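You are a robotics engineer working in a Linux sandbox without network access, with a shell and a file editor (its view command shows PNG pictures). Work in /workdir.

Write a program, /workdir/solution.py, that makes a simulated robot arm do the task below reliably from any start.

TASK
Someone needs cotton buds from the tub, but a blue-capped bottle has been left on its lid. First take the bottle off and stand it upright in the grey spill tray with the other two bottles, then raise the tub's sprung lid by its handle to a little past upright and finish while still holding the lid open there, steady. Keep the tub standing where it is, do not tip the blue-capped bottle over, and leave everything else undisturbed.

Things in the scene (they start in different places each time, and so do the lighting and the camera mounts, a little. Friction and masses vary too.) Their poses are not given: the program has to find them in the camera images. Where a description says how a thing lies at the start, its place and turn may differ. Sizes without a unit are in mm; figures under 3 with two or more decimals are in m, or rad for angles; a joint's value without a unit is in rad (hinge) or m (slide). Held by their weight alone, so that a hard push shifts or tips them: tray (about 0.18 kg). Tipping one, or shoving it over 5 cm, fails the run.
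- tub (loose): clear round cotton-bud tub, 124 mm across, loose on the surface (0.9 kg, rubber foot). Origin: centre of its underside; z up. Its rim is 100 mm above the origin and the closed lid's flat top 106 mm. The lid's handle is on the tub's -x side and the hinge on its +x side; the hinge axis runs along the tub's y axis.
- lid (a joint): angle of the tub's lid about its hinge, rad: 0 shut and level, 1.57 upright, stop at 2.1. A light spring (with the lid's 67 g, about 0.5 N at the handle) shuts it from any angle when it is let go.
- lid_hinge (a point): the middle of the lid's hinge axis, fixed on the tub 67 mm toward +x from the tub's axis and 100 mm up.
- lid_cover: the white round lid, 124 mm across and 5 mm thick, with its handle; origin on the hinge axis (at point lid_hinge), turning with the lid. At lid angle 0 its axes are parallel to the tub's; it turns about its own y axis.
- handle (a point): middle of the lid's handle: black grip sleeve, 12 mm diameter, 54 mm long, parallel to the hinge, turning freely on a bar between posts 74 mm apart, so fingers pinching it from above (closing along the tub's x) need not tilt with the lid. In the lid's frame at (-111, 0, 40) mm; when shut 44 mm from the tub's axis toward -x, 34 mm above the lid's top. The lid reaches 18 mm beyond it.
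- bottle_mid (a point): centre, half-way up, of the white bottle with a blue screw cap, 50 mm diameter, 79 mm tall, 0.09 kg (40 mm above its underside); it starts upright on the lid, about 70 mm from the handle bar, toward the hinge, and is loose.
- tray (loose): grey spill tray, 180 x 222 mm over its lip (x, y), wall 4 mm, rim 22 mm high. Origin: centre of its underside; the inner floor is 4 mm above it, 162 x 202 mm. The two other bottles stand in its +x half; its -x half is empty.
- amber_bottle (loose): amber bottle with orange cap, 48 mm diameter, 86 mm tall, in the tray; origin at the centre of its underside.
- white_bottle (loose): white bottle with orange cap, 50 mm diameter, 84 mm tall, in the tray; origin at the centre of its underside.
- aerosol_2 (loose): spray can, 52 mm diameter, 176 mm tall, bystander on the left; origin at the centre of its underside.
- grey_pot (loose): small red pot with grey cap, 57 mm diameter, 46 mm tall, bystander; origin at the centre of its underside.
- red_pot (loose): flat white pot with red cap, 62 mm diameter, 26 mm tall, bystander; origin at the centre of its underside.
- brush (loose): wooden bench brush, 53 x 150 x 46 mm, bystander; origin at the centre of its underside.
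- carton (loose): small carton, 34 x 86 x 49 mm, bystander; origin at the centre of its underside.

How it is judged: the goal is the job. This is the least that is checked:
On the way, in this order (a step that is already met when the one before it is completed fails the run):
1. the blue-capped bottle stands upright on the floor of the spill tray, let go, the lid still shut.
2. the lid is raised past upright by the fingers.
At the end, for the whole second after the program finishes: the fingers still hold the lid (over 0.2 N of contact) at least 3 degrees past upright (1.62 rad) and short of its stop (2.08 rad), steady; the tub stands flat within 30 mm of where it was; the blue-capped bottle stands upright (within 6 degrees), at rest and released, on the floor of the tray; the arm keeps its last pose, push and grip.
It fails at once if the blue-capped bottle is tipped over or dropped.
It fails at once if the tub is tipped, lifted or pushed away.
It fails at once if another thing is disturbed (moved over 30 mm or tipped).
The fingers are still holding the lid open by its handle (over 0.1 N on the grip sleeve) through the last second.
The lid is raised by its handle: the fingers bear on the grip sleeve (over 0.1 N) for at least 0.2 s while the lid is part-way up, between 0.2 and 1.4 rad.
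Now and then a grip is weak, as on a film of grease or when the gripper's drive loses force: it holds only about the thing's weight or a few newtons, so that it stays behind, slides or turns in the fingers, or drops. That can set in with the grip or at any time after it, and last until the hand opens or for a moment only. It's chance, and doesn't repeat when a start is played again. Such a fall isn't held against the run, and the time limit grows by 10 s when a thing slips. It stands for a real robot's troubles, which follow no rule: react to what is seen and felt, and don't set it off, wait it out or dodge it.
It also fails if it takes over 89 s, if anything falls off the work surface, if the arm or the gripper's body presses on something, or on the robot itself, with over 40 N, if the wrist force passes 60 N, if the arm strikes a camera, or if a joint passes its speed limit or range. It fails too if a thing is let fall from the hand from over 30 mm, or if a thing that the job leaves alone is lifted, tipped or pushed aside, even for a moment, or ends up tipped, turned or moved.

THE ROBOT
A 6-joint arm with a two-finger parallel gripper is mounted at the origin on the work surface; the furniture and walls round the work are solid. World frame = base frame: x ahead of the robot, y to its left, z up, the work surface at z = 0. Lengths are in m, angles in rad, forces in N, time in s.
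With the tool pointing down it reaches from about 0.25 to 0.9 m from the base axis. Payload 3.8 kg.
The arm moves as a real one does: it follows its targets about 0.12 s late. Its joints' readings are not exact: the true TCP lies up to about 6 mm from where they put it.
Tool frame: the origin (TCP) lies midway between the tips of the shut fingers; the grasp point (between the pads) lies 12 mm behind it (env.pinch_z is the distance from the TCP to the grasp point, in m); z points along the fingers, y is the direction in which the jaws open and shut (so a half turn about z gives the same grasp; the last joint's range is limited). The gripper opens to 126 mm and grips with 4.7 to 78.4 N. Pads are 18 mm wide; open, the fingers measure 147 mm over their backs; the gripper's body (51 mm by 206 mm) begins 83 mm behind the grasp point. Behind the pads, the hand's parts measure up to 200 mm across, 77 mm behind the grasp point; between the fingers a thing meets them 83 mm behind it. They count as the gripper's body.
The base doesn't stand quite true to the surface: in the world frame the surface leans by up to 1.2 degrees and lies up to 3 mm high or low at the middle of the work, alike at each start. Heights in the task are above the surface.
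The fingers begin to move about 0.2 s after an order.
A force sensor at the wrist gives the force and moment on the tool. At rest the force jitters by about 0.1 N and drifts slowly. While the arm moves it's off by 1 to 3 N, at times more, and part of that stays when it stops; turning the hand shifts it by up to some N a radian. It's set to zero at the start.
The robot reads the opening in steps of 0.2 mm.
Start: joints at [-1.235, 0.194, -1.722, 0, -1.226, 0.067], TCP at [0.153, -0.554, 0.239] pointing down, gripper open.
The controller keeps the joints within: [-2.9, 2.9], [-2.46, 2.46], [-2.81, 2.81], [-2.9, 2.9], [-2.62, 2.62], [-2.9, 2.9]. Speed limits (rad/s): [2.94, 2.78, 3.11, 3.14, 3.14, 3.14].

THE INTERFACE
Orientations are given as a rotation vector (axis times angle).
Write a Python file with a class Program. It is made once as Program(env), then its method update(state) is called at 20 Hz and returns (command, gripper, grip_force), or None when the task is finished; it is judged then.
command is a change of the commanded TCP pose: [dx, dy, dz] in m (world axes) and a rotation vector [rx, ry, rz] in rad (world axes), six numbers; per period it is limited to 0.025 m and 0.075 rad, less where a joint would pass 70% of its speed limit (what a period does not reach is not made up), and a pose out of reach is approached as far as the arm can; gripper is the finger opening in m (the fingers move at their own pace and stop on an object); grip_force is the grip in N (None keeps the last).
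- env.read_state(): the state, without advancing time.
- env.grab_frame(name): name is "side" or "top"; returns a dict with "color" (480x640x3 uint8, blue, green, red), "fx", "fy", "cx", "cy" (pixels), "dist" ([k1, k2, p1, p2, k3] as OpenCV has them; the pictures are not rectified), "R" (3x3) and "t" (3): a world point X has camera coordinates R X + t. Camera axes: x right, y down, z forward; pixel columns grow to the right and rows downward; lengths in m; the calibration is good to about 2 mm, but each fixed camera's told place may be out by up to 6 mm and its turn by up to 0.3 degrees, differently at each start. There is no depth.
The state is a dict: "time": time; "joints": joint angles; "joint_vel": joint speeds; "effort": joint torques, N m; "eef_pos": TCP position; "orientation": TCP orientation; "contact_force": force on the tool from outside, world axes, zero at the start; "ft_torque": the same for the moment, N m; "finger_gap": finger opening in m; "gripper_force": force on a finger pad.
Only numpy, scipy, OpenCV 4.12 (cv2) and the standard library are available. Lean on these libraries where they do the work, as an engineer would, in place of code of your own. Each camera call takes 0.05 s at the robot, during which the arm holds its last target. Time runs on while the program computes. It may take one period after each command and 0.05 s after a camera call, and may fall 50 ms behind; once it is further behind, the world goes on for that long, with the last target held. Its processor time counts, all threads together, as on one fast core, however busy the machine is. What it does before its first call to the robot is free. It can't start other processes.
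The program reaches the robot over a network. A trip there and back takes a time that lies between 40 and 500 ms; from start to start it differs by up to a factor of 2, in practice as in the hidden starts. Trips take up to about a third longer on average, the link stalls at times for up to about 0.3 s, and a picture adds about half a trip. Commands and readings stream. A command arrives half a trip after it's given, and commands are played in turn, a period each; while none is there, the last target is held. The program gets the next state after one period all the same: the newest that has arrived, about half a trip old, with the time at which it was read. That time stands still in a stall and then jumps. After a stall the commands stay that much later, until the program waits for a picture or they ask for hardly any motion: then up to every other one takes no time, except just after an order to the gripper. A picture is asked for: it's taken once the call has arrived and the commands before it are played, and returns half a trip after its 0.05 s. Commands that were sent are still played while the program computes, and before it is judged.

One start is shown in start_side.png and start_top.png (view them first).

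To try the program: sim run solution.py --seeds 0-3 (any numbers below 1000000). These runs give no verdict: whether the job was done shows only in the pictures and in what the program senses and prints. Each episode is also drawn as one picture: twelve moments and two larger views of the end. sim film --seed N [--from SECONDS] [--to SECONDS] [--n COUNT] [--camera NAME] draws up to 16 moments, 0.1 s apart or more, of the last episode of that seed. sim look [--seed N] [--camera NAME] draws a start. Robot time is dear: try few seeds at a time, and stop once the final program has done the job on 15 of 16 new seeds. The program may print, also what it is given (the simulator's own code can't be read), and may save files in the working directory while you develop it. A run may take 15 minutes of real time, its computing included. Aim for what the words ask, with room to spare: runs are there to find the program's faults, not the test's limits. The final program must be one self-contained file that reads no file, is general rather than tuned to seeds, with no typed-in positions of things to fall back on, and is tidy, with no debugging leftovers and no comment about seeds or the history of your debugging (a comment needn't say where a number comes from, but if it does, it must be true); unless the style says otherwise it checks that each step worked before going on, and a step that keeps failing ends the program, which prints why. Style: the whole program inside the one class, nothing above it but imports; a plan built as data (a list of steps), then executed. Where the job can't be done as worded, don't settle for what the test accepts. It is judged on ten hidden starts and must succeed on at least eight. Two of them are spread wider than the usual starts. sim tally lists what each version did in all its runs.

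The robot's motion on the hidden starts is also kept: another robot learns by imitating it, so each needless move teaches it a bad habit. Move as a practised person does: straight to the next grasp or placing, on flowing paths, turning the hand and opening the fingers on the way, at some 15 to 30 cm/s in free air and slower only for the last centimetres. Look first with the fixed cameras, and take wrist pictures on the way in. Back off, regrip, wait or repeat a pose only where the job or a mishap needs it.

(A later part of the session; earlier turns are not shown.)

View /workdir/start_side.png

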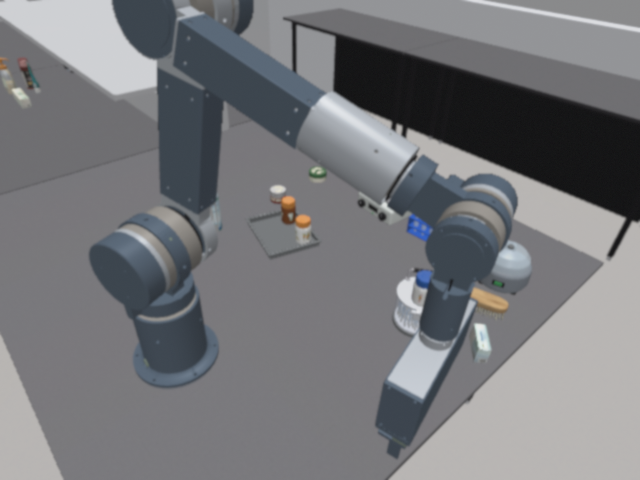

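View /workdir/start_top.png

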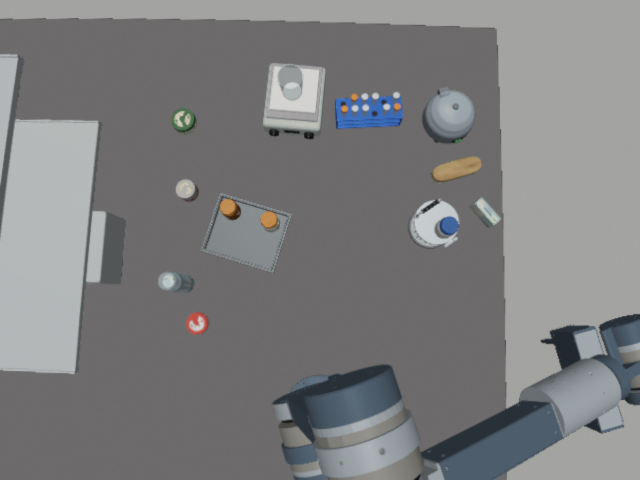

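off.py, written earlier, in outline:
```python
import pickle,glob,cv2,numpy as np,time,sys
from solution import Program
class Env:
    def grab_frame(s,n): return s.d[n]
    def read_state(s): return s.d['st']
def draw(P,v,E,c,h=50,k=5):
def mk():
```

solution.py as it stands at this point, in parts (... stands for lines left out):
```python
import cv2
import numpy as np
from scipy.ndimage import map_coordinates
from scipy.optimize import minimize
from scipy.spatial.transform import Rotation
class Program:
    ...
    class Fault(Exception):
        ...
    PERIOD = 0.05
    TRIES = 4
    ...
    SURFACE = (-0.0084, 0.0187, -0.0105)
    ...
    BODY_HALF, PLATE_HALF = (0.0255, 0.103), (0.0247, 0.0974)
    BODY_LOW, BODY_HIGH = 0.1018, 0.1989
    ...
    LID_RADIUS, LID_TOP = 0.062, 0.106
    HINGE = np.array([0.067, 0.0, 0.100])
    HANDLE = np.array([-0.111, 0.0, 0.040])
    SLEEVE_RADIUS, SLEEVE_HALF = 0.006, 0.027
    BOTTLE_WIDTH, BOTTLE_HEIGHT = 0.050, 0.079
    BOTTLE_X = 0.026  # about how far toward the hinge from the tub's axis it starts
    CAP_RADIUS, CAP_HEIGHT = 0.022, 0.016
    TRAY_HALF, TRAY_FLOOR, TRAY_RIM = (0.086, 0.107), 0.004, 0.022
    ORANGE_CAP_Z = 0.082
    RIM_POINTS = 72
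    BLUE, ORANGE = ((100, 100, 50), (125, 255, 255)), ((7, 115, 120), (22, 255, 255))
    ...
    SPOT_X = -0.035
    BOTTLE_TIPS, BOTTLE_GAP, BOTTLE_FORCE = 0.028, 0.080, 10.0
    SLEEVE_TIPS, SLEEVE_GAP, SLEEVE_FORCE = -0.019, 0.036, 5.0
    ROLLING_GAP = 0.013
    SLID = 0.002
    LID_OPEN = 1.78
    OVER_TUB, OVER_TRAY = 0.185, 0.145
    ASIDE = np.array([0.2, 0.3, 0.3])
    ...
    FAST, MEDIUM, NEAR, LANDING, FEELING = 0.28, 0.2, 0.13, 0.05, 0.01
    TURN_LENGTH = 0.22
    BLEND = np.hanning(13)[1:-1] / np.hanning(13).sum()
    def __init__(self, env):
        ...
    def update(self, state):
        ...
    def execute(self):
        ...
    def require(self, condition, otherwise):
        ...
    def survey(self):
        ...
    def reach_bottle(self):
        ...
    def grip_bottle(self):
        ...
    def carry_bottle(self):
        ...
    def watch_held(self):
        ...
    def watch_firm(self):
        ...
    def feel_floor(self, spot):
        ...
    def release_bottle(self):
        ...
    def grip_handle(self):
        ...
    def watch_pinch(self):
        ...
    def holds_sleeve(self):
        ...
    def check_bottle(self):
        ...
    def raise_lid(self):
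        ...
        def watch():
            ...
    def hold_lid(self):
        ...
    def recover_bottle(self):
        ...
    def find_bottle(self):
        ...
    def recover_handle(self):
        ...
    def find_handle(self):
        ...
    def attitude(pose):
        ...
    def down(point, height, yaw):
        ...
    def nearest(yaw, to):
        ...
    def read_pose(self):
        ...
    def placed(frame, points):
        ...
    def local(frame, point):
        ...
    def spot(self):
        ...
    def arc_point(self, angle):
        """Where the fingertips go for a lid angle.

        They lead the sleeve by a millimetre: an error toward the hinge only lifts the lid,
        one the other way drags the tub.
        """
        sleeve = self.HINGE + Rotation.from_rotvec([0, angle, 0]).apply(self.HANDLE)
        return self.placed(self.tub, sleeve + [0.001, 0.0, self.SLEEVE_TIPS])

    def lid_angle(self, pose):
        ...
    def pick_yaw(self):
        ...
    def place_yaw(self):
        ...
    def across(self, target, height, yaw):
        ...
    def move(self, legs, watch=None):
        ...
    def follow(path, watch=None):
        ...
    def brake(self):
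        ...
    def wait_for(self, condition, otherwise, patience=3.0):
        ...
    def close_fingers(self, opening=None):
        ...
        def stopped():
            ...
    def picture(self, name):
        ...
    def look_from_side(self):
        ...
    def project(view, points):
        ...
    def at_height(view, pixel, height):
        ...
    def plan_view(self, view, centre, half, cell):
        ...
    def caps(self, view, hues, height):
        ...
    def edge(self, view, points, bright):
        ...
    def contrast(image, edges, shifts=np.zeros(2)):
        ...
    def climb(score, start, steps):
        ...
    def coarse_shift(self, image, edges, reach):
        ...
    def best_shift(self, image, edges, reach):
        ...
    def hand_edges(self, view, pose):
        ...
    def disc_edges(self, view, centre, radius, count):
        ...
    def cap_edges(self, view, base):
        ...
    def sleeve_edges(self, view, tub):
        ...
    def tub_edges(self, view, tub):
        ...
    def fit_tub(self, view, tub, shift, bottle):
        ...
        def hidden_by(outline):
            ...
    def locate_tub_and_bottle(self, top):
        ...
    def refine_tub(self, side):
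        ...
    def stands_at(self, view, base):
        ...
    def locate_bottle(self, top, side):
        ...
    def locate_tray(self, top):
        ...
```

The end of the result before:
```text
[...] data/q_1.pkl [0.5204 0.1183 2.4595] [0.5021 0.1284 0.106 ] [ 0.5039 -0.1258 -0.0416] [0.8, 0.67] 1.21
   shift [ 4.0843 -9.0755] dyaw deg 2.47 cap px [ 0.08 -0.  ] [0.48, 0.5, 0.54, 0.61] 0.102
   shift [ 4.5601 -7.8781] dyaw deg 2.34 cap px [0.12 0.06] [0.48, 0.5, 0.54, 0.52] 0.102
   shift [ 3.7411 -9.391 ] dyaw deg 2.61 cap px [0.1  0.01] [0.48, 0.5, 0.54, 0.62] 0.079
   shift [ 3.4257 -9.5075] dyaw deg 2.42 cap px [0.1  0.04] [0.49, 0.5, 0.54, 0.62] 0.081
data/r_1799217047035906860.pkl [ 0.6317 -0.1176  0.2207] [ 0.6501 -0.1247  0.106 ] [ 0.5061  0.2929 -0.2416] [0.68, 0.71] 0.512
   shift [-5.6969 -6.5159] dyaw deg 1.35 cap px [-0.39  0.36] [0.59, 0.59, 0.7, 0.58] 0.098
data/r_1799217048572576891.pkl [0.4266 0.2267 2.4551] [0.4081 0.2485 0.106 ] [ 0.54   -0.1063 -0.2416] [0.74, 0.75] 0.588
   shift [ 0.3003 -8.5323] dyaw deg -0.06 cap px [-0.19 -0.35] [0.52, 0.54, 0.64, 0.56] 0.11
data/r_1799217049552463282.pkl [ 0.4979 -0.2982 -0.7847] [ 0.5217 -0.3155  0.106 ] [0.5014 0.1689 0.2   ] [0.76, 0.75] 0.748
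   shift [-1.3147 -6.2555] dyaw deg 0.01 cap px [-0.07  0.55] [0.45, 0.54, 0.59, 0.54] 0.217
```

```bash
cd /workdir; cat solution.py dbg.txt > dev.py; sim run dev.py --seeds 6,120,115,135,103,112 | grep -v -E "^    (survey|check|release|/work)"; sim tally
```

```text
seed 6: ran (18.33 s, 0.09 s of it while the program computed)
  peaks (forces smoothed over 0.04 s; joint_speed as a share of its limit): {'wrist_N': 4.48, 'joint_speed': 0.44}
  printed:
    reach bottle    t 3.81 gap 80.0 gf 0.0 F [-3.2 -0.9 -0.1]
    grip bottle     t 5.78 gap 49.0 gf 10.0 F [-3.3 -0.5  0.3]
    carry bottle    t 8.68 gap 49.0 gf 10.0 F [-2.4 -0.9 -1.3]
    grip handle     t 12.74 gap 11.9 gf 5.0 F [-1.  -6.3  0.8]
    raise lid       t 15.15 gap 13.1 gf 0.2 F [-2.2 -1.6  0.2]
    hold lid        t 16.05 gap 11.9 gf 5.0 F [-2.2 -2.1  0.1]
    Done: the bottle stands in the tray and the lid is held open.
    tub [ 0.5981 -0.1293  2.5541] spot [ 0.439   0.1167 -0.0916]
seed 120: ran (18.57 s, 0.08 s of it while the program computed)
  peaks (forces smoothed over 0.04 s; joint_speed as a share of its limit): {'wrist_N': 5.28, 'joint_speed': 0.3}
  printed:
    reach bottle    t 3.31 gap 80.0 gf 0.0 F [-0.8 -0.2 -0.4]
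    grip bottle     t 5.25 gap 48.2 gf 10.0 F [-0.2 -0.2 -0. ]
    carry bottle    t 8.76 gap 48.2 gf 10.0 F [ 0.  -0.  -1.2]
    grip handle     t 13.22 gap 11.7 gf 5.0 F [-0.5 -4.4  1.1]
    raise lid       t 15.60 gap 13.1 gf 0.2 F [-0.  -0.1 -0.5]
    hold lid        t 16.47 gap 11.7 gf 5.0 F [-1.1 -1.9 -0.6]
    Done: the bottle stands in the tray and the lid is held open.
    tub [ 0.5728 -0.2205  2.0818] spot [ 0.615   0.259  -0.0916]
seed 115: ran (18.16 s, 0.12 s of it while the program computed)
  peaks (forces smoothed over 0.04 s; joint_speed as a share of its limit): {'wrist_N': 5.34, 'joint_speed': 0.45}
  printed:
    reach bottle    t 4.22 gap 80.0 gf 0.0 F [ 1.1 -1.5  0. ]
    grip bottle     t 6.22 gap 49.0 gf 10.0 F [ 1.6 -1.2  0.2]
    carry bottle    t 8.92 gap 49.0 gf 10.0 F [ 1.7 -1.1 -1.5]
    grip handle     t 12.43 gap 11.7 gf 5.0 F [-1.4 -4.7  1.5]
    raise lid       t 14.86 gap 13.1 gf 0.2 F [-0.5  0.3 -0.5]
    hold lid        t 15.78 gap 11.7 gf 5.0 F [-0.4 -1.7 -1.3]
    Done: the bottle stands in the tray and the lid is held open.
    tub [0.458  0.0897 1.0941] spot [ 0.597  -0.1131 -0.0416]
seed 135: ran (18.9 s, 0.23 s of it while the program computed)
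  peaks (forces smoothed over 0.04 s; joint_speed as a share of its limit): {'wrist_N': 3.91, 'joint_speed': 0.39}
  printed:
    reach bottle    t 3.86 gap 80.0 gf 0.0 F [-0.5 -1.  -0.2]
    grip bottle     t 5.87 gap 47.5 gf 10.0 F [-0.2 -1.1 -0.2]
    carry bottle    t 8.86 gap 47.5 gf 10.0 F [-0.1 -1.7 -1.5]
    grip handle     t 13.07 gap 11.7 gf 5.0 F [ 0.8 -5.6  0.8]
    raise lid       t 15.47 gap 13.1 gf 0.2 F [ 0.  -1.9 -0.1]
    hold lid        t 16.41 gap 11.7 gf 5.0 F [ 0.1 -3.2 -1. ]
    Done: the bottle stands in the tray and the lid is held open.
    tub [ 0.5452 -0.0997  2.1138] spot [0.3784 0.1858 0.    ]
seed 103: ran (21.13 s, 0.11 s of it while the program computed)
  peaks (forces smoothed over 0.04 s; joint_speed as a share of its limit): {'wrist_N': 5.17, 'joint_speed': 0.23}
  printed:
    reach bottle    t 4.63 gap 80.0 gf 0.0 F [-0.8  1.5 -0.2]
    grip bottle     t 6.72 gap 48.2 gf 10.0 F [-1.   1.   0.3]
    carry bottle    t 10.47 gap 48.2 gf 10.0 F [-1.3  1.1 -2.6]
    grip handle     t 15.32 gap 11.7 gf 5.0 F [-1.7  0.6 -0.5]
    raise lid       t 17.73 gap 13.1 gf 0.2 F [-1.9  1.8 -0. ]
    hold lid        t 18.72 gap 11.7 gf 5.0 F [-4.   2.1 -2.8]
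    Done: the bottle stands in the tray and the lid is held open.
    tub [ 0.5827  0.1662 -0.6097] spot [ 0.4085 -0.3314  0.1   ]
seed 112: ran (17.68 s, 0.13 s of it while the program computed)
  peaks (forces smoothed over 0.04 s; joint_speed as a share of its limit): {'wrist_N': 6.62, 'joint_speed': 0.29}
  printed:
    reach bottle    t 3.86 gap 80.0 gf 0.0 F [-0.2 -0.3 -0.2]
    grip bottle     t 5.72 gap 48.3 gf 10.0 F [-0.1 -0.1 -0.3]
    carry bottle    t 8.66 gap 48.3 gf 10.0 F [ 0.2 -0.1 -1.1]
    grip handle     t 12.50 gap 11.7 gf 5.0 F [-0.3 -3.8  1.1]
    raise lid       t 14.88 gap 13.1 gf 0.2 F [-0.2  0.1 -0.6]
    hold lid        t 15.76 gap 11.7 gf 5.0 F [ 0.3 -0.1  0.7]
    Done: the bottle stands in the tray and the lid is held open.
    tub [ 0.5952 -0.0334  1.6213] spot [ 0.4269  0.2265 -0.1416]
seed 6 drawn, picture: /workdir/pics/film_29_6.png
seed 103 drawn, picture: /workdir/pics/film_29_103.png
seed 112 drawn, picture: /workdir/pics/film_29_112.png
seed 115 drawn, picture: /workdir/pics/film_29_115.png
seed 120 drawn, picture: /workdir/pics/film_29_120.png
seed 135 drawn, picture: /workdir/pics/film_29_135.png
6 run
version 1, probe.py: 4 runs, on seeds 0-3; peak wrist force 0 N, highest fall 0 mm, largest shift of a thing to be left alone 0 mm
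version 2, probe2.py: 2 runs, on seeds 0-1; peak wrist force 62 N, highest fall 0 mm, largest shift of a thing to be left alone 0 mm
version 3, probe2.py: 2 runs, on seeds 0-1; peak wrist force 1 N, highest fall 0 mm, largest shift of a thing to be left alone 0 mm
version 4, probe3.py: 3 runs, on seeds 10,12,21; peak wrist force 30 N, highest fall 0 mm, largest shift of a thing to be left alone 0 mm
version 5, dev.py: 3 runs, on seeds 0-2; peak wrist force 10 N, highest fall 0 mm, largest shift of a thing to be left alone 24 mm
version 6, dev.py: 4 runs, on seeds 2-5; peak wrist force 22 N, highest fall 0 mm, largest shift of a thing to be left alone 1 mm
version 7, dev.py: 5 runs, on seeds 6-10; peak wrist force 6 N, highest fall 0 mm, largest shift of a thing to be left alone 1 mm
version 8, dev.py: 6 runs, on seeds 6,103,112,115,120,135; peak wrist force 7 N, highest fall 0 mm, largest shift of a thing to be left alone 2 mm
The program as it stands hasn't run.
```

```bash
cd /workdir; cat > an2.py <<'E'
import pickle,sys,glob,numpy as np
np.set_printoptions(precision=1,suppress=True,linewidth=200)
for fn in sorted(glob.glob('data/run_*.pkl'))[-int(sys.argv[1]):]:
    d=pickle.load(open(fn,'rb'));y=d['tub'][2];R=np.array([[np.cos(y),np.sin(y),0],[-np.sin(y),np.cos(y),0],[0,0,1]])
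    L=d['log'];i=next(i for i,l in enumerate(L) if l[0]=='raise lid');print(d['tub']*[1e3,1e3,57.3])
    for t,st,p,g,rp in L[i-7:i+1]+L[i+2:i+24:2]: print(' ',t[:5],'%.2f'%st['time'],'gap %.1f gf %.2f'%(st['finger_gap']*1e3,st['gripper_force']),R@(st['contact_force']),R@(rp[:3]-[*d['tub'][:2],0])*1e3)
E
python3 an2.py 6
```

```text
[545.2 -99.7 121.1]
  grip  12.22 gap 35.9 gf 0.00 [-2.3  1.1 -0.6] [-46.   -1.5 150.2]
  grip  12.27 gap 35.9 gf 0.00 [-2.2  0.7 -1.6] [-45.4  -1.3 143.6]
  grip  12.31 gap 35.9 gf 0.00 [-1.5 -0.7 -0.4] [-43.7  -0.9 121.1]
  grip  12.88 gap 22.0 gf 0.00 [-1.7  0.5 -0.5] [-43.7  -0.9 121.1]
  grip  12.92 gap 13.4 gf 0.00 [-1.6  0.5 -0.3] [-43.7  -0.9 121.1]
  grip  12.96 gap 11.7 gf 5.00 [-5.4  1.6  0.9] [-43.9  -1.1 121.2]
  grip  13.02 gap 11.7 gf 5.00 [-5.1  2.1  1. ] [-43.9  -1.1 121.2]
  raise 13.07 gap 11.7 gf 5.00 [-5.2  2.2  0.8] [-43.9  -1.1 121.2]
  raise 13.17 gap 11.7 gf 5.00 [-5.1  2.1  0.8] [-43.9  -1.1 121.2]
  raise 13.28 gap 11.7 gf 5.00 [-5.1  2.2  0.8] [-43.9  -1.1 121.2]
  raise 13.38 gap 11.7 gf 5.00 [-3.9  0.9  0.1] [-44.   -0.9 121.2]
  raise 13.47 gap 11.7 gf 5.00 [-1.4 -0.8 -0.6] [-44.1  -0.8 121.1]
  raise 13.57 gap 11.7 gf 5.00 [-1.5 -0.8 -0.6] [-44.1  -0.8 121.1]
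  raise 13.68 gap 12.9 gf 0.00 [-1.9  0.6 -0.3] [-44.   -0.7 121. ]
  raise 13.77 gap 12.9 gf 0.21 [-2.2  0.4  0. ] [-43.8  -0.4 120.8]
  raise 13.88 gap 13.1 gf 0.27 [-2.8  0.2 -0.6] [-43.7  -0.3 120.9]
  raise 13.94 gap 13.1 gf 0.61 [-4.  -0.9 -0.6] [-42.9   0.6 123.1]
  raise 14.07 gap 13.1 gf 0.66 [-4.7  1.1 -0.9] [-39.2   1.7 133. ]
  raise 14.18 gap 13.1 gf 0.81 [-4.   2.5 -0.5] [-33.9   1.2 142.3]
[458.   89.7  62.7]
  grip  11.62 gap 35.9 gf 0.00 [-0.5 -2.1 -0.5] [-42.2  -1.4 146.5]
  grip  11.67 gap 35.9 gf 0.00 [-0.2 -1.1 -0.9] [-42.6  -1.  139.5]
  grip  11.72 gap 35.9 gf 0.00 [-0.7 -1.6 -0.2] [-42.   -0.8 120.9]
  grip  12.27 gap 22.0 gf 0.00 [-0.8 -0.8  0.1] [-42.   -0.8 120.9]
  grip  12.30 gap 15.1 gf 2.39 [-7.1  0.6  2.7] [-42.1  -0.8 120.9]
  grip  12.37 gap 11.7 gf 5.00 [-4.7 -0.7  1.4] [-42.4  -0.7 120.8]
  grip  12.40 gap 11.7 gf 5.00 [-4.4 -0.9  1.6] [-42.4  -0.6 120.7]
  raise 12.43 gap 11.7 gf 5.00 [-4.8 -1.   1.5] [-42.5  -0.5 120.6]
  raise 12.56 gap 11.7 gf 5.00 [-4.7 -1.1  1.4] [-42.6  -0.5 120.6]
  raise 12.66 gap 11.7 gf 5.00 [-4.9 -1.2  1.5] [-42.6  -0.5 120.6]
  raise 12.77 gap 11.7 gf 5.00 [-4.7 -1.2  1.6] [-42.6  -0.5 120.6]
  raise 12.85 gap 11.7 gf 5.00 [-4.8 -1.2  1.3] [-42.6  -0.5 120.6]
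  raise 12.96 gap 12.0 gf 1.56 [-4.  -1.1  0.8] [-42.5  -0.5 120.6]
  raise 13.06 gap 12.9 gf 0.30 [-1.1 -0.8  0.1] [-42.5  -0.5 120.6]
  raise 13.17 gap 13.1 gf 0.61 [-1.6 -1.5  0.1] [-42.3  -0.4 120.6]
  raise 13.27 gap 13.1 gf 0.28 [-1.2 -1.8 -0.3] [-42.1   1.1 120.9]
  raise 13.36 gap 13.1 gf 0.68 [-2.4 -1.  -1.3] [-40.9   2.2 125. ]
  raise 13.47 gap 13.1 gf 0.56 [-1.6  1.5  0.6] [-36.1   0.9 134.4]
  raise 13.57 gap 13.1 gf 0.48 [-1.7  0.7 -0.1] [-30.2  -0.5 144. ]
[ 598.1 -129.3  146.3]
  grip  11.93 gap 35.9 gf 0.00 [0.2 4.5 0.8] [-44.9   0.2 141.4]
  grip  11.97 gap 35.9 gf 0.00 [ 1.   5.8 -0. ] [-44.1   0.3 136.1]
  grip  12.02 gap 35.9 gf 0.00 [1.5 5.  0.1] [-43.6  -0.3 121.1]
  grip  12.55 gap 22.0 gf 0.00 [1.  4.7 0.4] [-43.6  -0.4 121.1]
  grip  12.59 gap 13.4 gf 2.85 [-5.3  5.6  0.6] [-43.7  -0.4 121.1]
  grip  12.64 gap 11.9 gf 4.98 [-3.9  5.9  1.3] [-44.2  -0.6 121.2]
  grip  12.70 gap 11.9 gf 4.99 [-2.6  5.8  0.9] [-44.3  -0.6 121.2]
  raise 12.74 gap 11.9 gf 4.99 [-2.7  5.8  0.8] [-44.2  -0.6 121.2]
  raise 12.84 gap 11.9 gf 4.99 [-2.4  5.7  0.7] [-44.2  -0.6 121.2]
  raise 12.95 gap 11.9 gf 4.99 [-2.6  5.7  0.9] [-44.2  -0.6 121.2]
  raise 13.05 gap 11.9 gf 4.99 [-2.7  5.5  0.9] [-44.2  -0.6 121.2]
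  raise 13.15 gap 11.9 gf 4.99 [-2.6  5.6  0.7] [-44.2  -0.6 121.2]
  raise 13.22 gap 12.2 gf 1.49 [-2.1  5.9  0.4] [-44.2  -0.6 121.2]
  raise 13.34 gap 12.9 gf 0.45 [-0.1  5.5 -0.3] [-44.1  -0.6 121.1]
  raise 13.45 gap 13.1 gf 1.28 [-1.6  4.1  0.1] [-43.7  -0.4 120.7]
  raise 13.55 gap 13.1 gf 1.04 [-0.9  2.  -0.8] [-42.2   0.2 121.7]
  raise 13.65 gap 13.1 gf 0.43 [-0.1  3.3 -1.2] [-38.9   1.7 127.4]
  raise 13.74 gap 13.1 gf 0.25 [-0.3  3.7 -0.4] [-35.8   3.  135.5]
  raise 13.85 gap 13.1 gf 0.36 [-0.9  5.2  0.3] [-30.6   2.8 146. ]
[ 572.8 -220.5  119.3]
  grip  12.50 gap 35.9 gf 0.00 [-0.1  1.3 -0.2] [-44.1   0.2 138.8]
  grip  12.56 gap 35.9 gf 0.00 [ 0.   1.6 -0.7] [-43.2   0.8 131.7]
  grip  12.61 gap 35.9 gf 0.00 [ 0.3 -0.4 -0.7] [-43.3  -0.  121.2]
  grip  13.01 gap 32.3 gf 0.00 [-0.  1. -0.] [-43.3  -0.  121.2]
  grip  13.07 gap 22.0 gf 0.00 [ 0.  1. -0.] [-43.3  -0.  121.2]
  grip  13.12 gap 11.7 gf 4.79 [-8.   1.1  1.3] [-43.4  -0.1 121.2]
  grip  13.16 gap 11.7 gf 4.99 [-4.   3.   1.1] [-43.6  -0.3 121.2]
  raise 13.22 gap 11.7 gf 5.00 [-3.5  2.6  1.1] [-43.6  -0.3 121.2]
  raise 13.32 gap 11.7 gf 5.00 [-3.4  2.4  0.8] [-43.6  -0.3 121.2]
  raise 13.42 gap 11.7 gf 5.00 [-3.3  2.7  0.9] [-43.6  -0.3 121.2]
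  raise 13.52 gap 11.7 gf 5.00 [-3.3  2.5  0.7] [-43.6  -0.3 121.2]
  raise 13.61 gap 11.7 gf 5.00 [-3.2  2.5  0.9] [-43.6  -0.3 121.2]
  raise 13.72 gap 12.9 gf 1.12 [-2.  -0.3  0.3] [-43.3  -0.  120.9]
  raise 13.82 gap 13.1 gf 1.03 [-2.  -0.6  0.2] [-43.1   0.1 120.7]
  raise 13.92 gap 13.1 gf 0.83 [-2.6 -1.2 -0.3] [-42.9   0.2 120.9]
  raise 14.02 gap 13.1 gf 0.78 [-2.3 -0.1 -0.6] [-40.9   2.  125.1]
  raise 14.12 gap 13.1 gf 0.33 [-1.8  0.3 -0. ] [-37.6   3.2 133.3]
  raise 14.22 gap 13.1 gf 0.61 [-1.3  1.1  0.3] [-32.6   2.5 142.8]
  raise 14.32 gap 13.1 gf 0.66 [-0.7  2.6 -0.8] [-26.4   1.4 151.9]
[582.7 166.2 -34.9]
  grip  14.46 gap 35.9 gf 0.00 [-2.8  0.1 -0.4] [-41.7   2.5 146.8]
  grip  14.51 gap 35.9 gf 0.00 [-1.8 -0.8 -1. ] [-42.2   1.7 140.1]
  grip  14.55 gap 35.9 gf 0.00 [-1.8 -0.2 -1.7] [-42.5   1.1 121. ]
  grip  15.11 gap 26.8 gf 0.00 [-2.2 -0.2 -0.2] [-42.5   1.2 121. ]
  grip  15.18 gap 13.4 gf 0.00 [-2.3 -0.  -0.2] [-42.5   1.2 121. ]
  grip  15.22 gap 11.7 gf 5.00 [-1.6 -0.5 -0.6] [-42.3   1.2 121. ]
  grip  15.28 gap 11.7 gf 5.00 [-1.8 -0.6 -0.4] [-42.3   1.2 121. ]
  raise 15.32 gap 11.7 gf 5.00 [-1.8 -0.4 -0.5] [-42.3   1.2 121. ]
  raise 15.42 gap 11.7 gf 5.00 [-0.8  1.1 -0.6] [-42.3   1.1 120.9]
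  raise 15.53 gap 11.7 gf 5.00 [-1.2  2.  -0.4] [-42.4   1.  120.8]
  raise 15.62 gap 11.7 gf 5.00 [-1.3  2.1 -0.2] [-42.4   1.  120.8]
  raise 15.73 gap 11.7 gf 5.00 [-1.   1.8 -0.3] [-42.4   1.  120.8]
  raise 15.82 gap 11.7 gf 5.00 [-1.1  2.2 -0.2] [-42.4   1.  120.8]
  raise 15.93 gap 12.9 gf 0.00 [-2.6 -0.3 -0.3] [-42.5   0.9 120.8]
  raise 16.03 gap 12.9 gf 0.00 [-2.3 -0.1 -0.2] [-42.5   0.9 120.8]
  raise 16.12 gap 13.1 gf 0.00 [-2.7  0.4 -0.4] [-42.1   0.1 120.8]
  raise 16.23 gap 13.1 gf 1.54 [-5.8  0.9 -0.4] [-41.   -2.9 123.3]
  raise 16.32 gap 13.1 gf 1.09 [-5.5 -2.3 -0.9] [-37.2  -2.5 130.5]
  raise 16.43 gap 13.1 gf 0.68 [-3.6 -1.4  0.2] [-30.9  -0.8 141. ]
[595.2 -33.4  92.9]
  grip  11.87 gap 35.9 gf 0.00 [-0.1  0.6 -0.2] [-43.2  -0.1 128.2]
  grip  11.91 gap 35.9 gf 0.00 [ 0.1  0.7 -0.6] [-42.9  -1.  121. ]
  grip  12.26 gap 33.4 gf 0.00 [0.2 0.2 0.1] [-42.9  -1.  120.9]
  grip  12.30 gap 26.8 gf 0.00 [ 0.2  0.4 -0.1] [-42.9  -1.  120.9]
  grip  12.36 gap 15.3 gf 1.90 [-4.8  0.9  0.9] [-43.   -1.1 121. ]
  grip  12.39 gap 11.7 gf 4.99 [-4.   0.4  0.7] [-43.   -1.1 120.9]
  grip  12.45 gap 11.7 gf 5.00 [-4.2  0.2  1.1] [-43.3  -1.1 121. ]
  raise 12.50 gap 11.7 gf 5.00 [-3.8  0.5  1.1] [-43.5  -1.1 121. ]
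  raise 12.60 gap 11.7 gf 5.00 [-3.8  0.2  1.3] [-43.6  -1.  121. ]
  raise 12.71 gap 11.7 gf 5.00 [-3.8  0.2  1.1] [-43.7  -1.  121. ]
  raise 12.81 gap 11.7 gf 5.00 [-3.8  0.3  1.2] [-43.7  -1.  121. ]
  raise 12.91 gap 12.7 gf 0.38 [-0.7 -0.1 -0.1] [-43.6  -1.  120.9]
  raise 13.00 gap 12.9 gf 0.30 [-0.2  0.5 -0.2] [-43.6  -1.  120.9]
  raise 13.10 gap 13.1 gf 0.28 [-0.2  0.4 -0.2] [-43.6  -1.  120.9]
  raise 13.20 gap 13.1 gf 0.35 [-0.7 -0.6 -0.9] [-43.5   0.2 121.3]
  raise 13.31 gap 13.1 gf 0.68 [-1.7  0.3  0.5] [-41.1   3.  126. ]
  raise 13.40 gap 13.1 gf 0.77 [-2.5  0.8  1. ] [-36.8   3.1 133.8]
  raise 13.50 gap 13.1 gf 0.40 [-0.7  0.7 -1.1] [-30.6   1.7 144.3]
  raise 13.60 gap 13.1 gf 0.38 [-1.6  2.3  0.4] [-23.1   0.1 154.6]
```

```bash
cd /workdir; python3 - <<'E'
s=open('solution.py').read()
s=s.replace('''        """Where the fingertips go for a lid angle.

        They lead the sleeve by a millimetre: an error toward the hinge only lifts the lid,
        one the other way drags the tub.
        """
''','''        """Where the fingertips go for a lid angle."""
''').replace("sleeve + [0.001, 0.0, self.SLEEVE_TIPS]","sleeve + [0.0, 0.0, self.SLEEVE_TIPS]")
open('solution.py','w').write(s)
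E
cat > inj.txt <<'E'

Dbg = Program
class Program(Dbg):
    n=0; done=False
    def update(s, st):
        r=Dbg.update(s, st)
        if r is None: return r
        tag,t0,t1,gap=INJ
        if s.tag==tag or s.n: s.n+=1
        if t0<=s.n<t1: r=(r[0], gap if gap>.01 else s.held_gap+gap, r[2])
        return r
E
mk(){ (cat solution.py dbg.txt inj.txt; echo "INJ=$2") > $1.py; }
mk inj_a "('carry bottle',1,9,.002)"; mk inj_b "('carry bottle',28,36,.002)"; mk inj_c "('carry bottle',1,5,.002)"; mk inj_d "('raise lid',6,16,.06)"
for p in "a 30" "b 31" "c 32" "d 33"; do set -- $p; sim run inj_$1.py --seeds $2 | grep -v -E "^    (survey|/work|tub )"; done
```

```text
seed 30: ran (28.36 s, 0.11 s of it while the program computed)
  peaks (forces smoothed over 0.04 s; joint_speed as a share of its limit): {'wrist_N': 12.84, 'joint_speed': 0.39}
  printed:
    reach bottle    t 3.19 gap 80.0 gf 0.0 F [-0.8 -0.5 -0. ]
    grip bottle     t 5.10 gap 49.0 gf 10.0 F [-0.4 -0.5 -0.3]
    6.0 s, carry bottle: the bottle is slipping
    grip bottle     t 15.33 gap 48.2 gf 10.0 F [-0.7 -0.6 -0.2]
    carry bottle    t 18.93 gap 48.2 gf 10.0 F [-0.3 -1.6 -1.7]
    release bottle  t 19.48 gap 60.5 gf 0.0 F [-0.7 -0.6 -0.1]
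    grip handle     t 23.16 gap 11.9 gf 5.0 F [-1.7  2.3  0.9]
    check bottle    t 23.16 gap 11.9 gf 5.0 F [-1.7  2.3  0.9]
    raise lid       t 25.56 gap 13.1 gf 0.2 F [-0.1 -1.2  0.5]
    hold lid        t 26.37 gap 11.9 gf 5.0 F [-2.4  0.9 -4.2]
    Done: the bottle stands in the tray and the lid is held open.
seed 30 drawn, picture: /workdir/pics/film_30_30.png
1 run
seed 31: ran (16.48 s, 0.18 s of it while the program computed)
  peaks (forces smoothed over 0.04 s; joint_speed as a share of its limit): {'wrist_N': 2.7, 'joint_speed': 0.32}
  printed:
    reach bottle    t 4.08 gap 80.0 gf 0.0 F [-1.2 -0.4 -0.1]
    grip bottle     t 6.06 gap 49.0 gf 10.0 F [-1.8  0.3  0. ]
    8.3 s, carry bottle: the bottle is slipping
    Stopped: the bottle is not seen standing anywhere.
seed 31 drawn, picture: /workdir/pics/film_31_31.png
1 run
seed 32: ran (19.12 s, 0.17 s of it while the program computed)
  peaks (forces smoothed over 0.04 s; joint_speed as a share of its limit): {'wrist_N': 20.84, 'joint_speed': 0.23}
  printed:
    reach bottle    t 4.43 gap 80.0 gf 0.0 F [0.7 0.2 0.3]
    grip bottle     t 6.50 gap 48.0 gf 10.0 F [1.2 0.4 0.1]
    carry bottle    t 9.60 gap 47.5 gf 10.0 F [ 1.  -0.3 -2. ]
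    release bottle  t 10.19 gap 52.3 gf 0.0 F [2.  0.4 0.8]
    grip handle     t 13.63 gap 11.7 gf 5.0 F [-1.   3.2 -0.9]
    check bottle    t 13.63 gap 11.7 gf 5.0 F [-1.   3.2 -0.9]
    raise lid       t 16.04 gap 13.1 gf 0.2 F [ 0.7  0.9 -0.1]
    hold lid        t 16.94 gap 11.7 gf 5.0 F [ 2.   0.1 -0.9]
    Done: the bottle stands in the tray and the lid is held open.
seed 32 drawn, picture: /workdir/pics/film_32_32.png
1 run
seed 33: ran (25.59 s, 0.08 s of it while the program computed)
  peaks (forces smoothed over 0.04 s; joint_speed as a share of its limit): {'wrist_N': 5.93, 'joint_speed': 0.5}
  printed:
    reach bottle    t 4.62 gap 80.0 gf 0.0 F [-0.6 -1.2  0.1]
    grip bottle     t 6.58 gap 48.8 gf 10.0 F [-0.6 -0.9 -0. ]
    carry bottle    t 9.92 gap 48.8 gf 10.0 F [-0.7 -0.3 -2.2]
    release bottle  t 10.42 gap 55.0 gf 0.0 F [-0.4 -0.7 -0.2]
    grip handle     t 14.09 gap 11.9 gf 5.0 F [-4.5  0.   0.3]
    check bottle    t 14.09 gap 11.9 gf 5.0 F [-4.5  0.   0.3]
    15.6 s, raise lid: the lid no longer bears on the fingers
    grip handle     t 20.09 gap 11.9 gf 5.0 F [-2.7  2.9  0.2]
    check bottle    t 20.09 gap 11.9 gf 5.0 F [-2.7  2.9  0.2]
    raise lid       t 22.48 gap 13.1 gf 0.2 F [ 1.2 -0.2 -0.1]
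    hold lid        t 23.38 gap 11.7 gf 5.0 F [-1.  -1.1 -1.1]
    Done: the bottle stands in the tray and the lid is held open.
seed 33 drawn, picture: /workdir/pics/film_33_33.png
1 run
```

View /workdir/pics/film_31_31.png

View /workdir/pics/film_30_30.png

```bash
cd /workdir; python3 - <<'E'
import pickle,glob
for fn in sorted(glob.glob('data/run_*.pkl'))[-4:-1]:
    d=pickle.load(open(fn,'rb'));print(fn,[(round(l[1]['time'],2),round(l[1]['finger_gap']*1e3,1),int(l[4][2]*1e3)) for l in d['log'] if l[0]=='carry bottle'][:55],[ (p['tag'],round(p['st']['time'],1)) for p in d['pics']])
E
```

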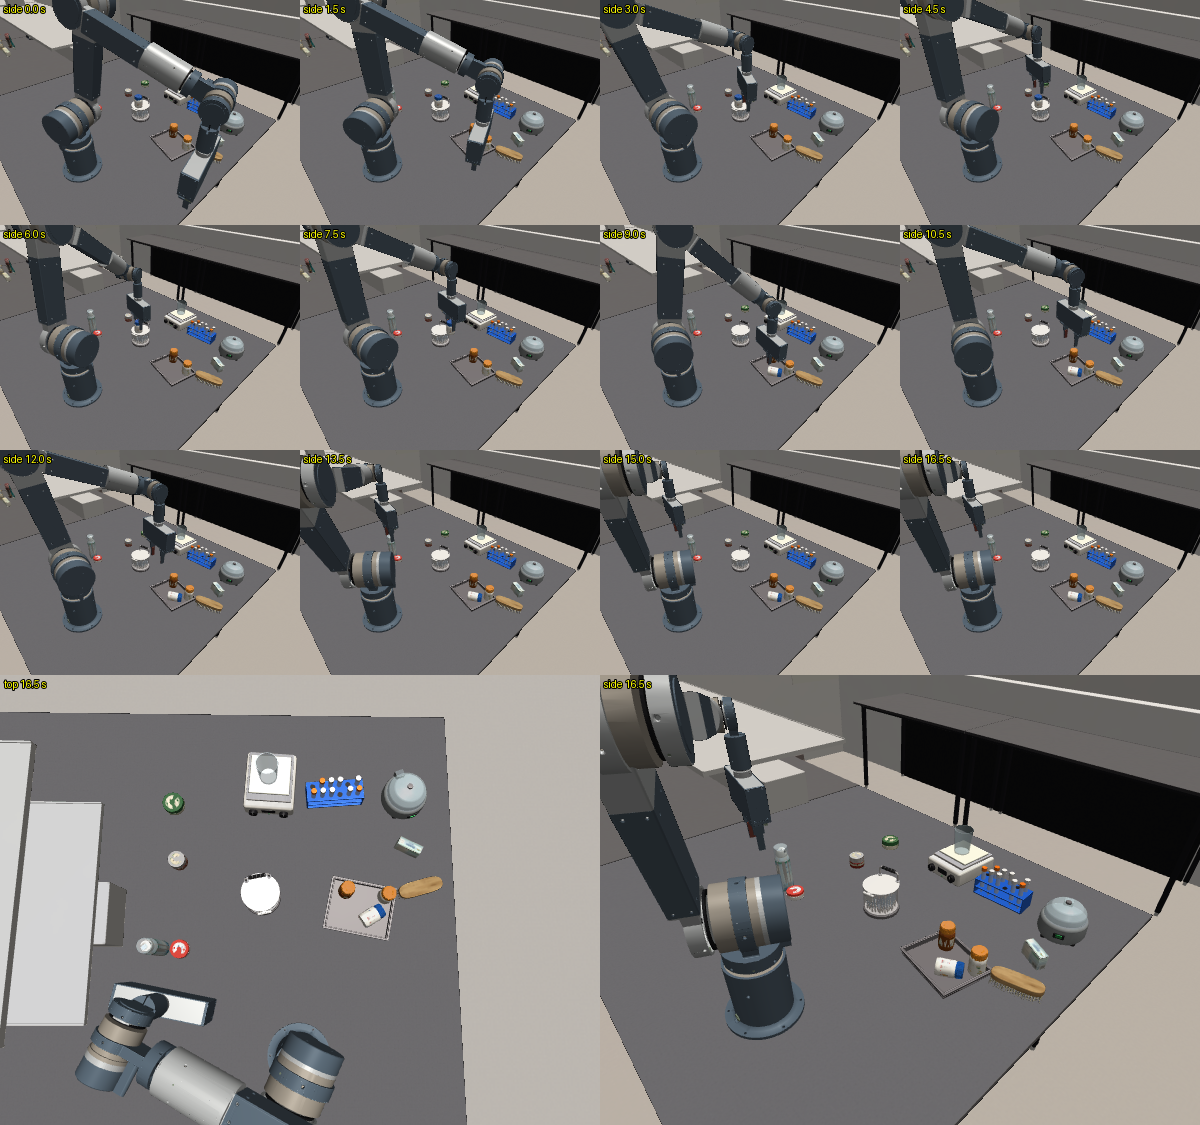

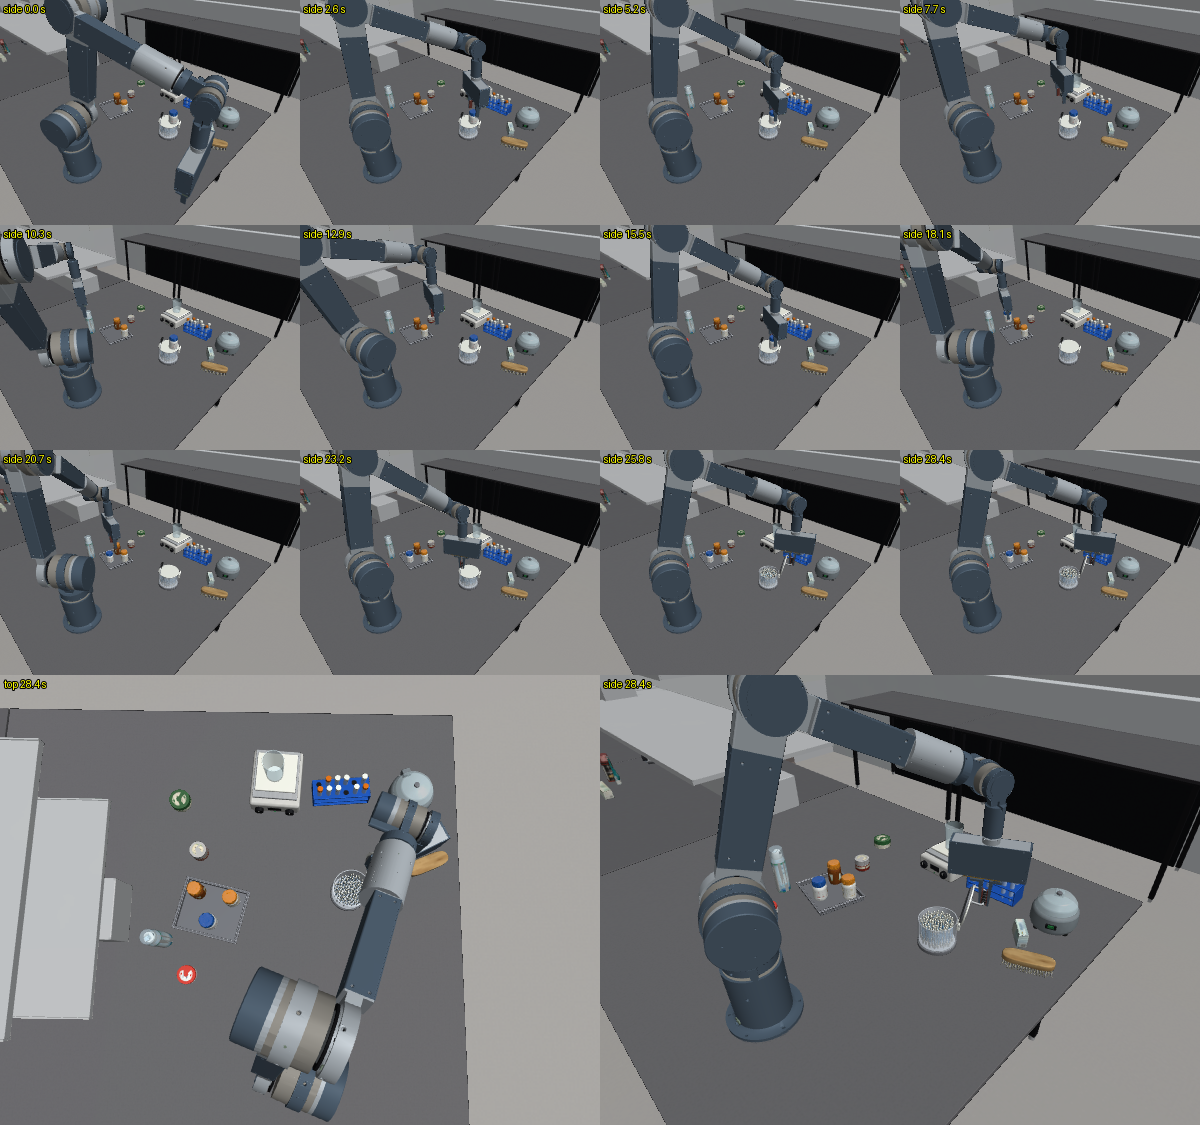

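```text
data/run_1799219031136030607.pkl [(5.1, 49.0, 134), (5.16, 49.0, 134), (5.21, 48.3, 134), (5.25, 48.3, 134), (5.28, 48.3, 134), (5.35, 48.3, 134), (5.41, 48.3, 134), (5.45, 48.3, 134), (5.49, 48.3, 134), (5.55, 50.2, 134), (5.6, 50.7, 134), (5.65, 50.9, 136), (5.7, 50.9, 141), (5.75, 51.1, 148), (5.79, 51.1, 156), (5.85, 51.1, 169), (5.9, 50.7, 179), (5.96, 43.3, 189), (5.99, 37.2, 194), (6.04, 26.7, 200), (6.11, 11.9, 208), (6.16, 4.1, 211), (6.21, 1.5, 212), (6.24, 0.7, 212), (6.31, 0.5, 211), (6.36, 0.5, 210), (6.41, 0.5, 210), (6.44, 0.5, 209), (6.5, 0.5, 209), (6.56, 0.5, 209), (6.6, 0.7, 209), (6.64, 5.3, 209), (6.7, 16.0, 209), (6.75, 26.7, 209), (6.8, 37.7, 209), (6.85, 48.8, 208), (6.9, 60.0, 208), (6.95, 71.2, 208), (6.99, 76.4, 208), (7.06, 79.1, 208), (7.08, 79.5, 208), (7.15, 79.8, 208), (7.21, 80.0, 208), (7.25, 80.0, 208), (7.3, 80.0, 208), (7.34, 80.0, 208), (7.39, 80.0, 208), (7.45, 80.0, 211), (7.5, 80.0, 216), (7.56, 80.0, 240), (8.22, 80.0, 240), (8.27, 80.0, 240), (8.32, 80.0, 240), (8.37, 80.0, 240), (8.42, 80.0, 240)] [('survey', 0.3), ('reach bottle', 3.2), ('carry bottle', 7.9), ('carry bottle', 8.2), ('carry bottle', 10.8), ('carry bottle', 11.1), ('grip handle', 22.9), ('end', 26.7), ('end', 27.0)]
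data/run_1799219175591991868.pkl [(6.06, 49.0, 133), (6.11, 49.0, 133), (6.13, 49.0, 133), (6.21, 49.0, 133), (6.26, 49.0, 133), (6.31, 49.0, 133), (6.36, 49.0, 133), (6.41, 49.0, 133), (6.45, 49.0, 133), (6.5, 49.0, 133), (6.56, 49.0, 134), (6.61, 49.0, 135), (6.66, 49.0, 139), (6.7, 49.0, 145), (6.74, 49.0, 152), (6.81, 49.0, 165), (6.86, 49.0, 175), (6.9, 49.0, 183), (6.94, 49.0, 190), (7.01, 49.0, 199), (7.05, 49.0, 203), (7.09, 49.0, 206), (7.16, 49.0, 210), (7.21, 49.0, 210), (7.24, 49.0, 209), (7.3, 49.0, 207), (7.36, 49.0, 205), (7.41, 49.0, 203), (7.45, 49.0, 202), (7.51, 49.0, 200), (7.55, 49.0, 199), (7.61, 49.0, 197), (7.66, 49.0, 195), (7.7, 49.0, 194), (7.74, 49.0, 194), (7.81, 49.0, 193), (7.85, 50.1, 193), (7.91, 50.7, 191), (7.96, 50.9, 188), (8.01, 50.9, 185), (8.06, 51.1, 182), (8.11, 51.1, 178), (8.16, 51.1, 173), (8.21, 51.1, 168), (8.25, 48.5, 163), (8.31, 38.7, 154), (8.36, 28.4, 145), (8.39, 21.2, 138), (8.43, 11.9, 130), (8.47, 5.0, 121), (8.56, 0.9, 104), (8.59, 0.5, 97), (8.66, 0.5, 85), (8.7, 0.5, 79), (8.75, 0.5, 73)] [('survey', 0.3), ('reach bottle', 4.1), ('carry bottle', 10.8), ('carry bottle', 11.2), ('carry bottle', 14.1), ('carry bottle', 14.4), ('end', 14.8), ('end', 15.1)]
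data/run_1799219249919142564.pkl [(6.5, 48.0, 133), (6.55, 48.0, 133), (6.61, 48.0, 133), (6.65, 48.0, 133), (6.7, 48.0, 133), (6.72, 48.0, 133), (6.72, 48.0, 133), (6.72, 48.0, 133), (6.72, 48.0, 133), (6.95, 48.3, 133), (7.0, 49.4, 133), (7.06, 49.9, 133), (7.1, 49.9, 133), (7.15, 49.9, 133), (7.21, 50.1, 134), (7.26, 50.1, 136), (7.29, 50.1, 140), (7.36, 47.5, 150), (7.4, 47.5, 159), (7.45, 47.5, 169), (7.5, 47.5, 180), (7.54, 47.5, 187), (7.6, 47.5, 196), (7.65, 47.5, 204), (7.7, 47.5, 208), (7.75, 47.5, 211), (7.81, 47.5, 211), (7.86, 47.5, 210), (7.9, 47.5, 208), (7.94, 47.5, 207), (8.01, 47.5, 205), (8.04, 47.5, 204), (8.1, 47.5, 202), (8.16, 47.5, 201), (8.19, 47.5, 200), (8.25, 47.5, 198), (8.31, 47.5, 197), (8.35, 47.5, 196), (8.4, 47.5, 194), (8.46, 47.5, 192), (8.51, 47.5, 191), (8.55, 47.5, 190), (8.6, 47.5, 188), (8.64, 47.5, 187), (8.71, 47.5, 185), (8.76, 47.5, 183), (8.79, 47.5, 182), (8.84, 47.5, 179), (8.9, 47.5, 174), (8.96, 47.5, 168), (9.0, 47.5, 163), (9.06, 47.5, 154), (9.1, 47.5, 146), (9.13, 47.5, 140), (9.2, 47.5, 126)] [('survey', 0.3), ('reach bottle', 4.4), ('grip handle', 13.4), ('end', 17.4), ('end', 17.7)]
```

```bash
cd /workdir; cat > mg.py <<'E'
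from off import *
from scipy.optimize import minimize
def run(g):
    try:
        while 1: next(g)
    except StopIteration as x: return x.value
C=[]
for fn in sorted(glob.glob('data/run_*.pkl')):
    d=pickle.load(open(fn,'rb'));e,P=mk();pics=d['pics'];e.d=pics[0];P.state=e.d['st'];P.pose=P.read_pose();list(P.survey())
    e.d=pics[1];P.state=e.d['st'];P.pose=P.read_pose();P.sc=[];v=run(P.look_from_side());tub=P.refine_tub(v);sc=list(P.sc)
    sh=np.r_[tub[:2]-P.tub[:2],0];b=P.bottle+sh;P.tray+=sh;C.append((v,b))
    s,c=P.best_shift(v['blue'],P.cap_edges(v,b),2);m=''
    for p in pics:
        if p['tag'] in('grip handle',) and 'side' in p:
            e.d=p;w=P.picture('side');s2,c2=P.best_shift(w['blue'],P.cap_edges(w,P.spot()),2);m='tray %s %.2f'%(s2.round(1),c2)
    print(fn[-12:-4],'hand',P.trim['side'].round(1),sc,'shift',(sh[:2]*1e3).round(1),'dyaw %.1f'%np.degrees(2*(tub[2]-P.tub[2])),'cap',s.round(1),round(c,2),m)
def f(x):
    P.CAP_RADIUS,P.CAP_HEIGHT=x/1e3;return -np.mean([P.contrast(v['blue'],P.cap_edges(v,b)) for v,b in C])
print(minimize(f,[22,16],method='Nelder-Mead').x)
E
python3 mg.py
```

```text
99098338 hand [-1.7 -1.7] [0.55, 0.56, 0.65] shift [-4.6 -4.8] dyaw -0.5 cap [-0.   0.4] 0.62 
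94062447 hand [1.2 2. ] [0.45, 0.49, 0.54] shift [ 4.3 -8.9] dyaw 2.5 cap [ 0.1 -0. ] 0.61 
28532657 hand [-1.8  2.9] [0.47, 0.51, 0.55] shift [-3.  -0.9] dyaw -2.0 cap [0.3 0.6] 0.58 
42711832 hand [0.  2.1] [0.47, 0.52, 0.6] shift [3.5 1.6] dyaw 0.3 cap [-0.4 -0.2] 0.56 tray [ 1.1 -0. ] 0.58
47700277 hand [-1.4  0.2] [0.51, 0.59, 0.7] shift [-0.8 -1.9] dyaw 1.8 cap [ 0.5 -0. ] 0.56 tray [0.9 0.5] 0.65
57678605 hand [-1.7 -1.7] [0.55, 0.56, 0.65] shift [-4.6 -4.8] dyaw -0.5 cap [-0.   0.4] 0.62 tray [0.3 0.6] 0.64
61849029 hand [0.3 2.1] [0.53, 0.38, 0.61] shift [ 3.2 -7.1] dyaw -3.0 cap [0.6 0.2] 0.56 tray [ 0.2 -0.4] 0.57
99104928 hand [-3.3  1.8] [0.55, 0.49, 0.53] shift [-5.1 -4.9] dyaw 2.6 cap [-0.  -0.2] 0.55 tray [-0.7 -0.5] 0.59
51896764 hand [1.3 1.2] [0.56, 0.56, 0.63] shift [-2.5  0. ] dyaw 0.0 cap [-0.3  1.1] 0.21 tray [-0.1 -0.3] 0.58
45962832 hand [-2.5  0.5] [0.54, 0.57, 0.67] shift [ 3.2 -3.3] dyaw -1.7 cap [-0.3 -0.2] 0.61 tray [ 0.2 -0.7] 0.62
79243844 hand [-3.2 -1. ] [0.44, 0.54, 0.59] shift [-1.5 -6.1] dyaw 0.0 cap [-0.1  0.5] 0.54 tray [0.4 0.4] 0.59
00954686 hand [-1.9 -1.1] [0.5, 0.53, 0.6] shift [ 1.2 -1.2] dyaw -0.9 cap [0.3 0.2] 0.59 tray [ 0.2 -0.1] 0.59
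88587972 hand [1.5 0.6] [0.52, 0.61, 0.72] shift [ 4.  -0.5] dyaw -0.1 cap [0.  0.4] 0.48 tray [-0.  -0.1] 0.53
43799639 hand [-0. -2.] [0.58, 0.53, 0.55] shift [-1.5 -4.2] dyaw 2.5 cap [-0.  -0.1] 0.54 tray [ 0.4 -0.3] 0.54
20760843 hand [-3.   3.4] [0.51, 0.53, 0.57] shift [2.3 2.1] dyaw -0.7 cap [0.2 0.6] 0.38 tray [ 0.6 -0.5] 0.61
95621965 hand [-3.2 -0.4] [0.6, 0.52, 0.62] shift [ -1.  -15.1] dyaw -1.1 cap [-0.  -0.4] 0.6 tray [ 0.7 -0.7] 0.61
52185224 hand [1.6 1.4] [0.38, 0.57, 0.66] shift [-4.3 -8.1] dyaw 2.6 cap [ 0.7 -0.2] 0.58 tray [ 0.5 -0.6] 0.60
36030607 hand [-0.8 -0.4] [0.48, 0.51, 0.54] shift [ 2.8 -2.3] dyaw -2.0 cap [0.2 0.4] 0.57 tray [0.6 0.8] 0.63
91991868 hand [-1.9  1.8] [0.5, 0.54, 0.6] shift [-4.9 -7. ] dyaw 4.6 cap [ 0.  -0.1] 0.56 
19142564 hand [-1.8  0. ] [0.55, 0.49, 0.59] shift [ -1.2 -15.6] dyaw 2.2 cap [-0.2 -0.3] 0.55 tray [ 2.7 -1.7] 0.60
72010611 hand [-0.7  2. ] [0.43, 0.55, 0.64] shift [ 4.1 -2.7] dyaw -2.2 cap [-0.7 -0.1] 0.52 tray [-0.3 -0.2] 0.54
[22.0263 16.8588]
```

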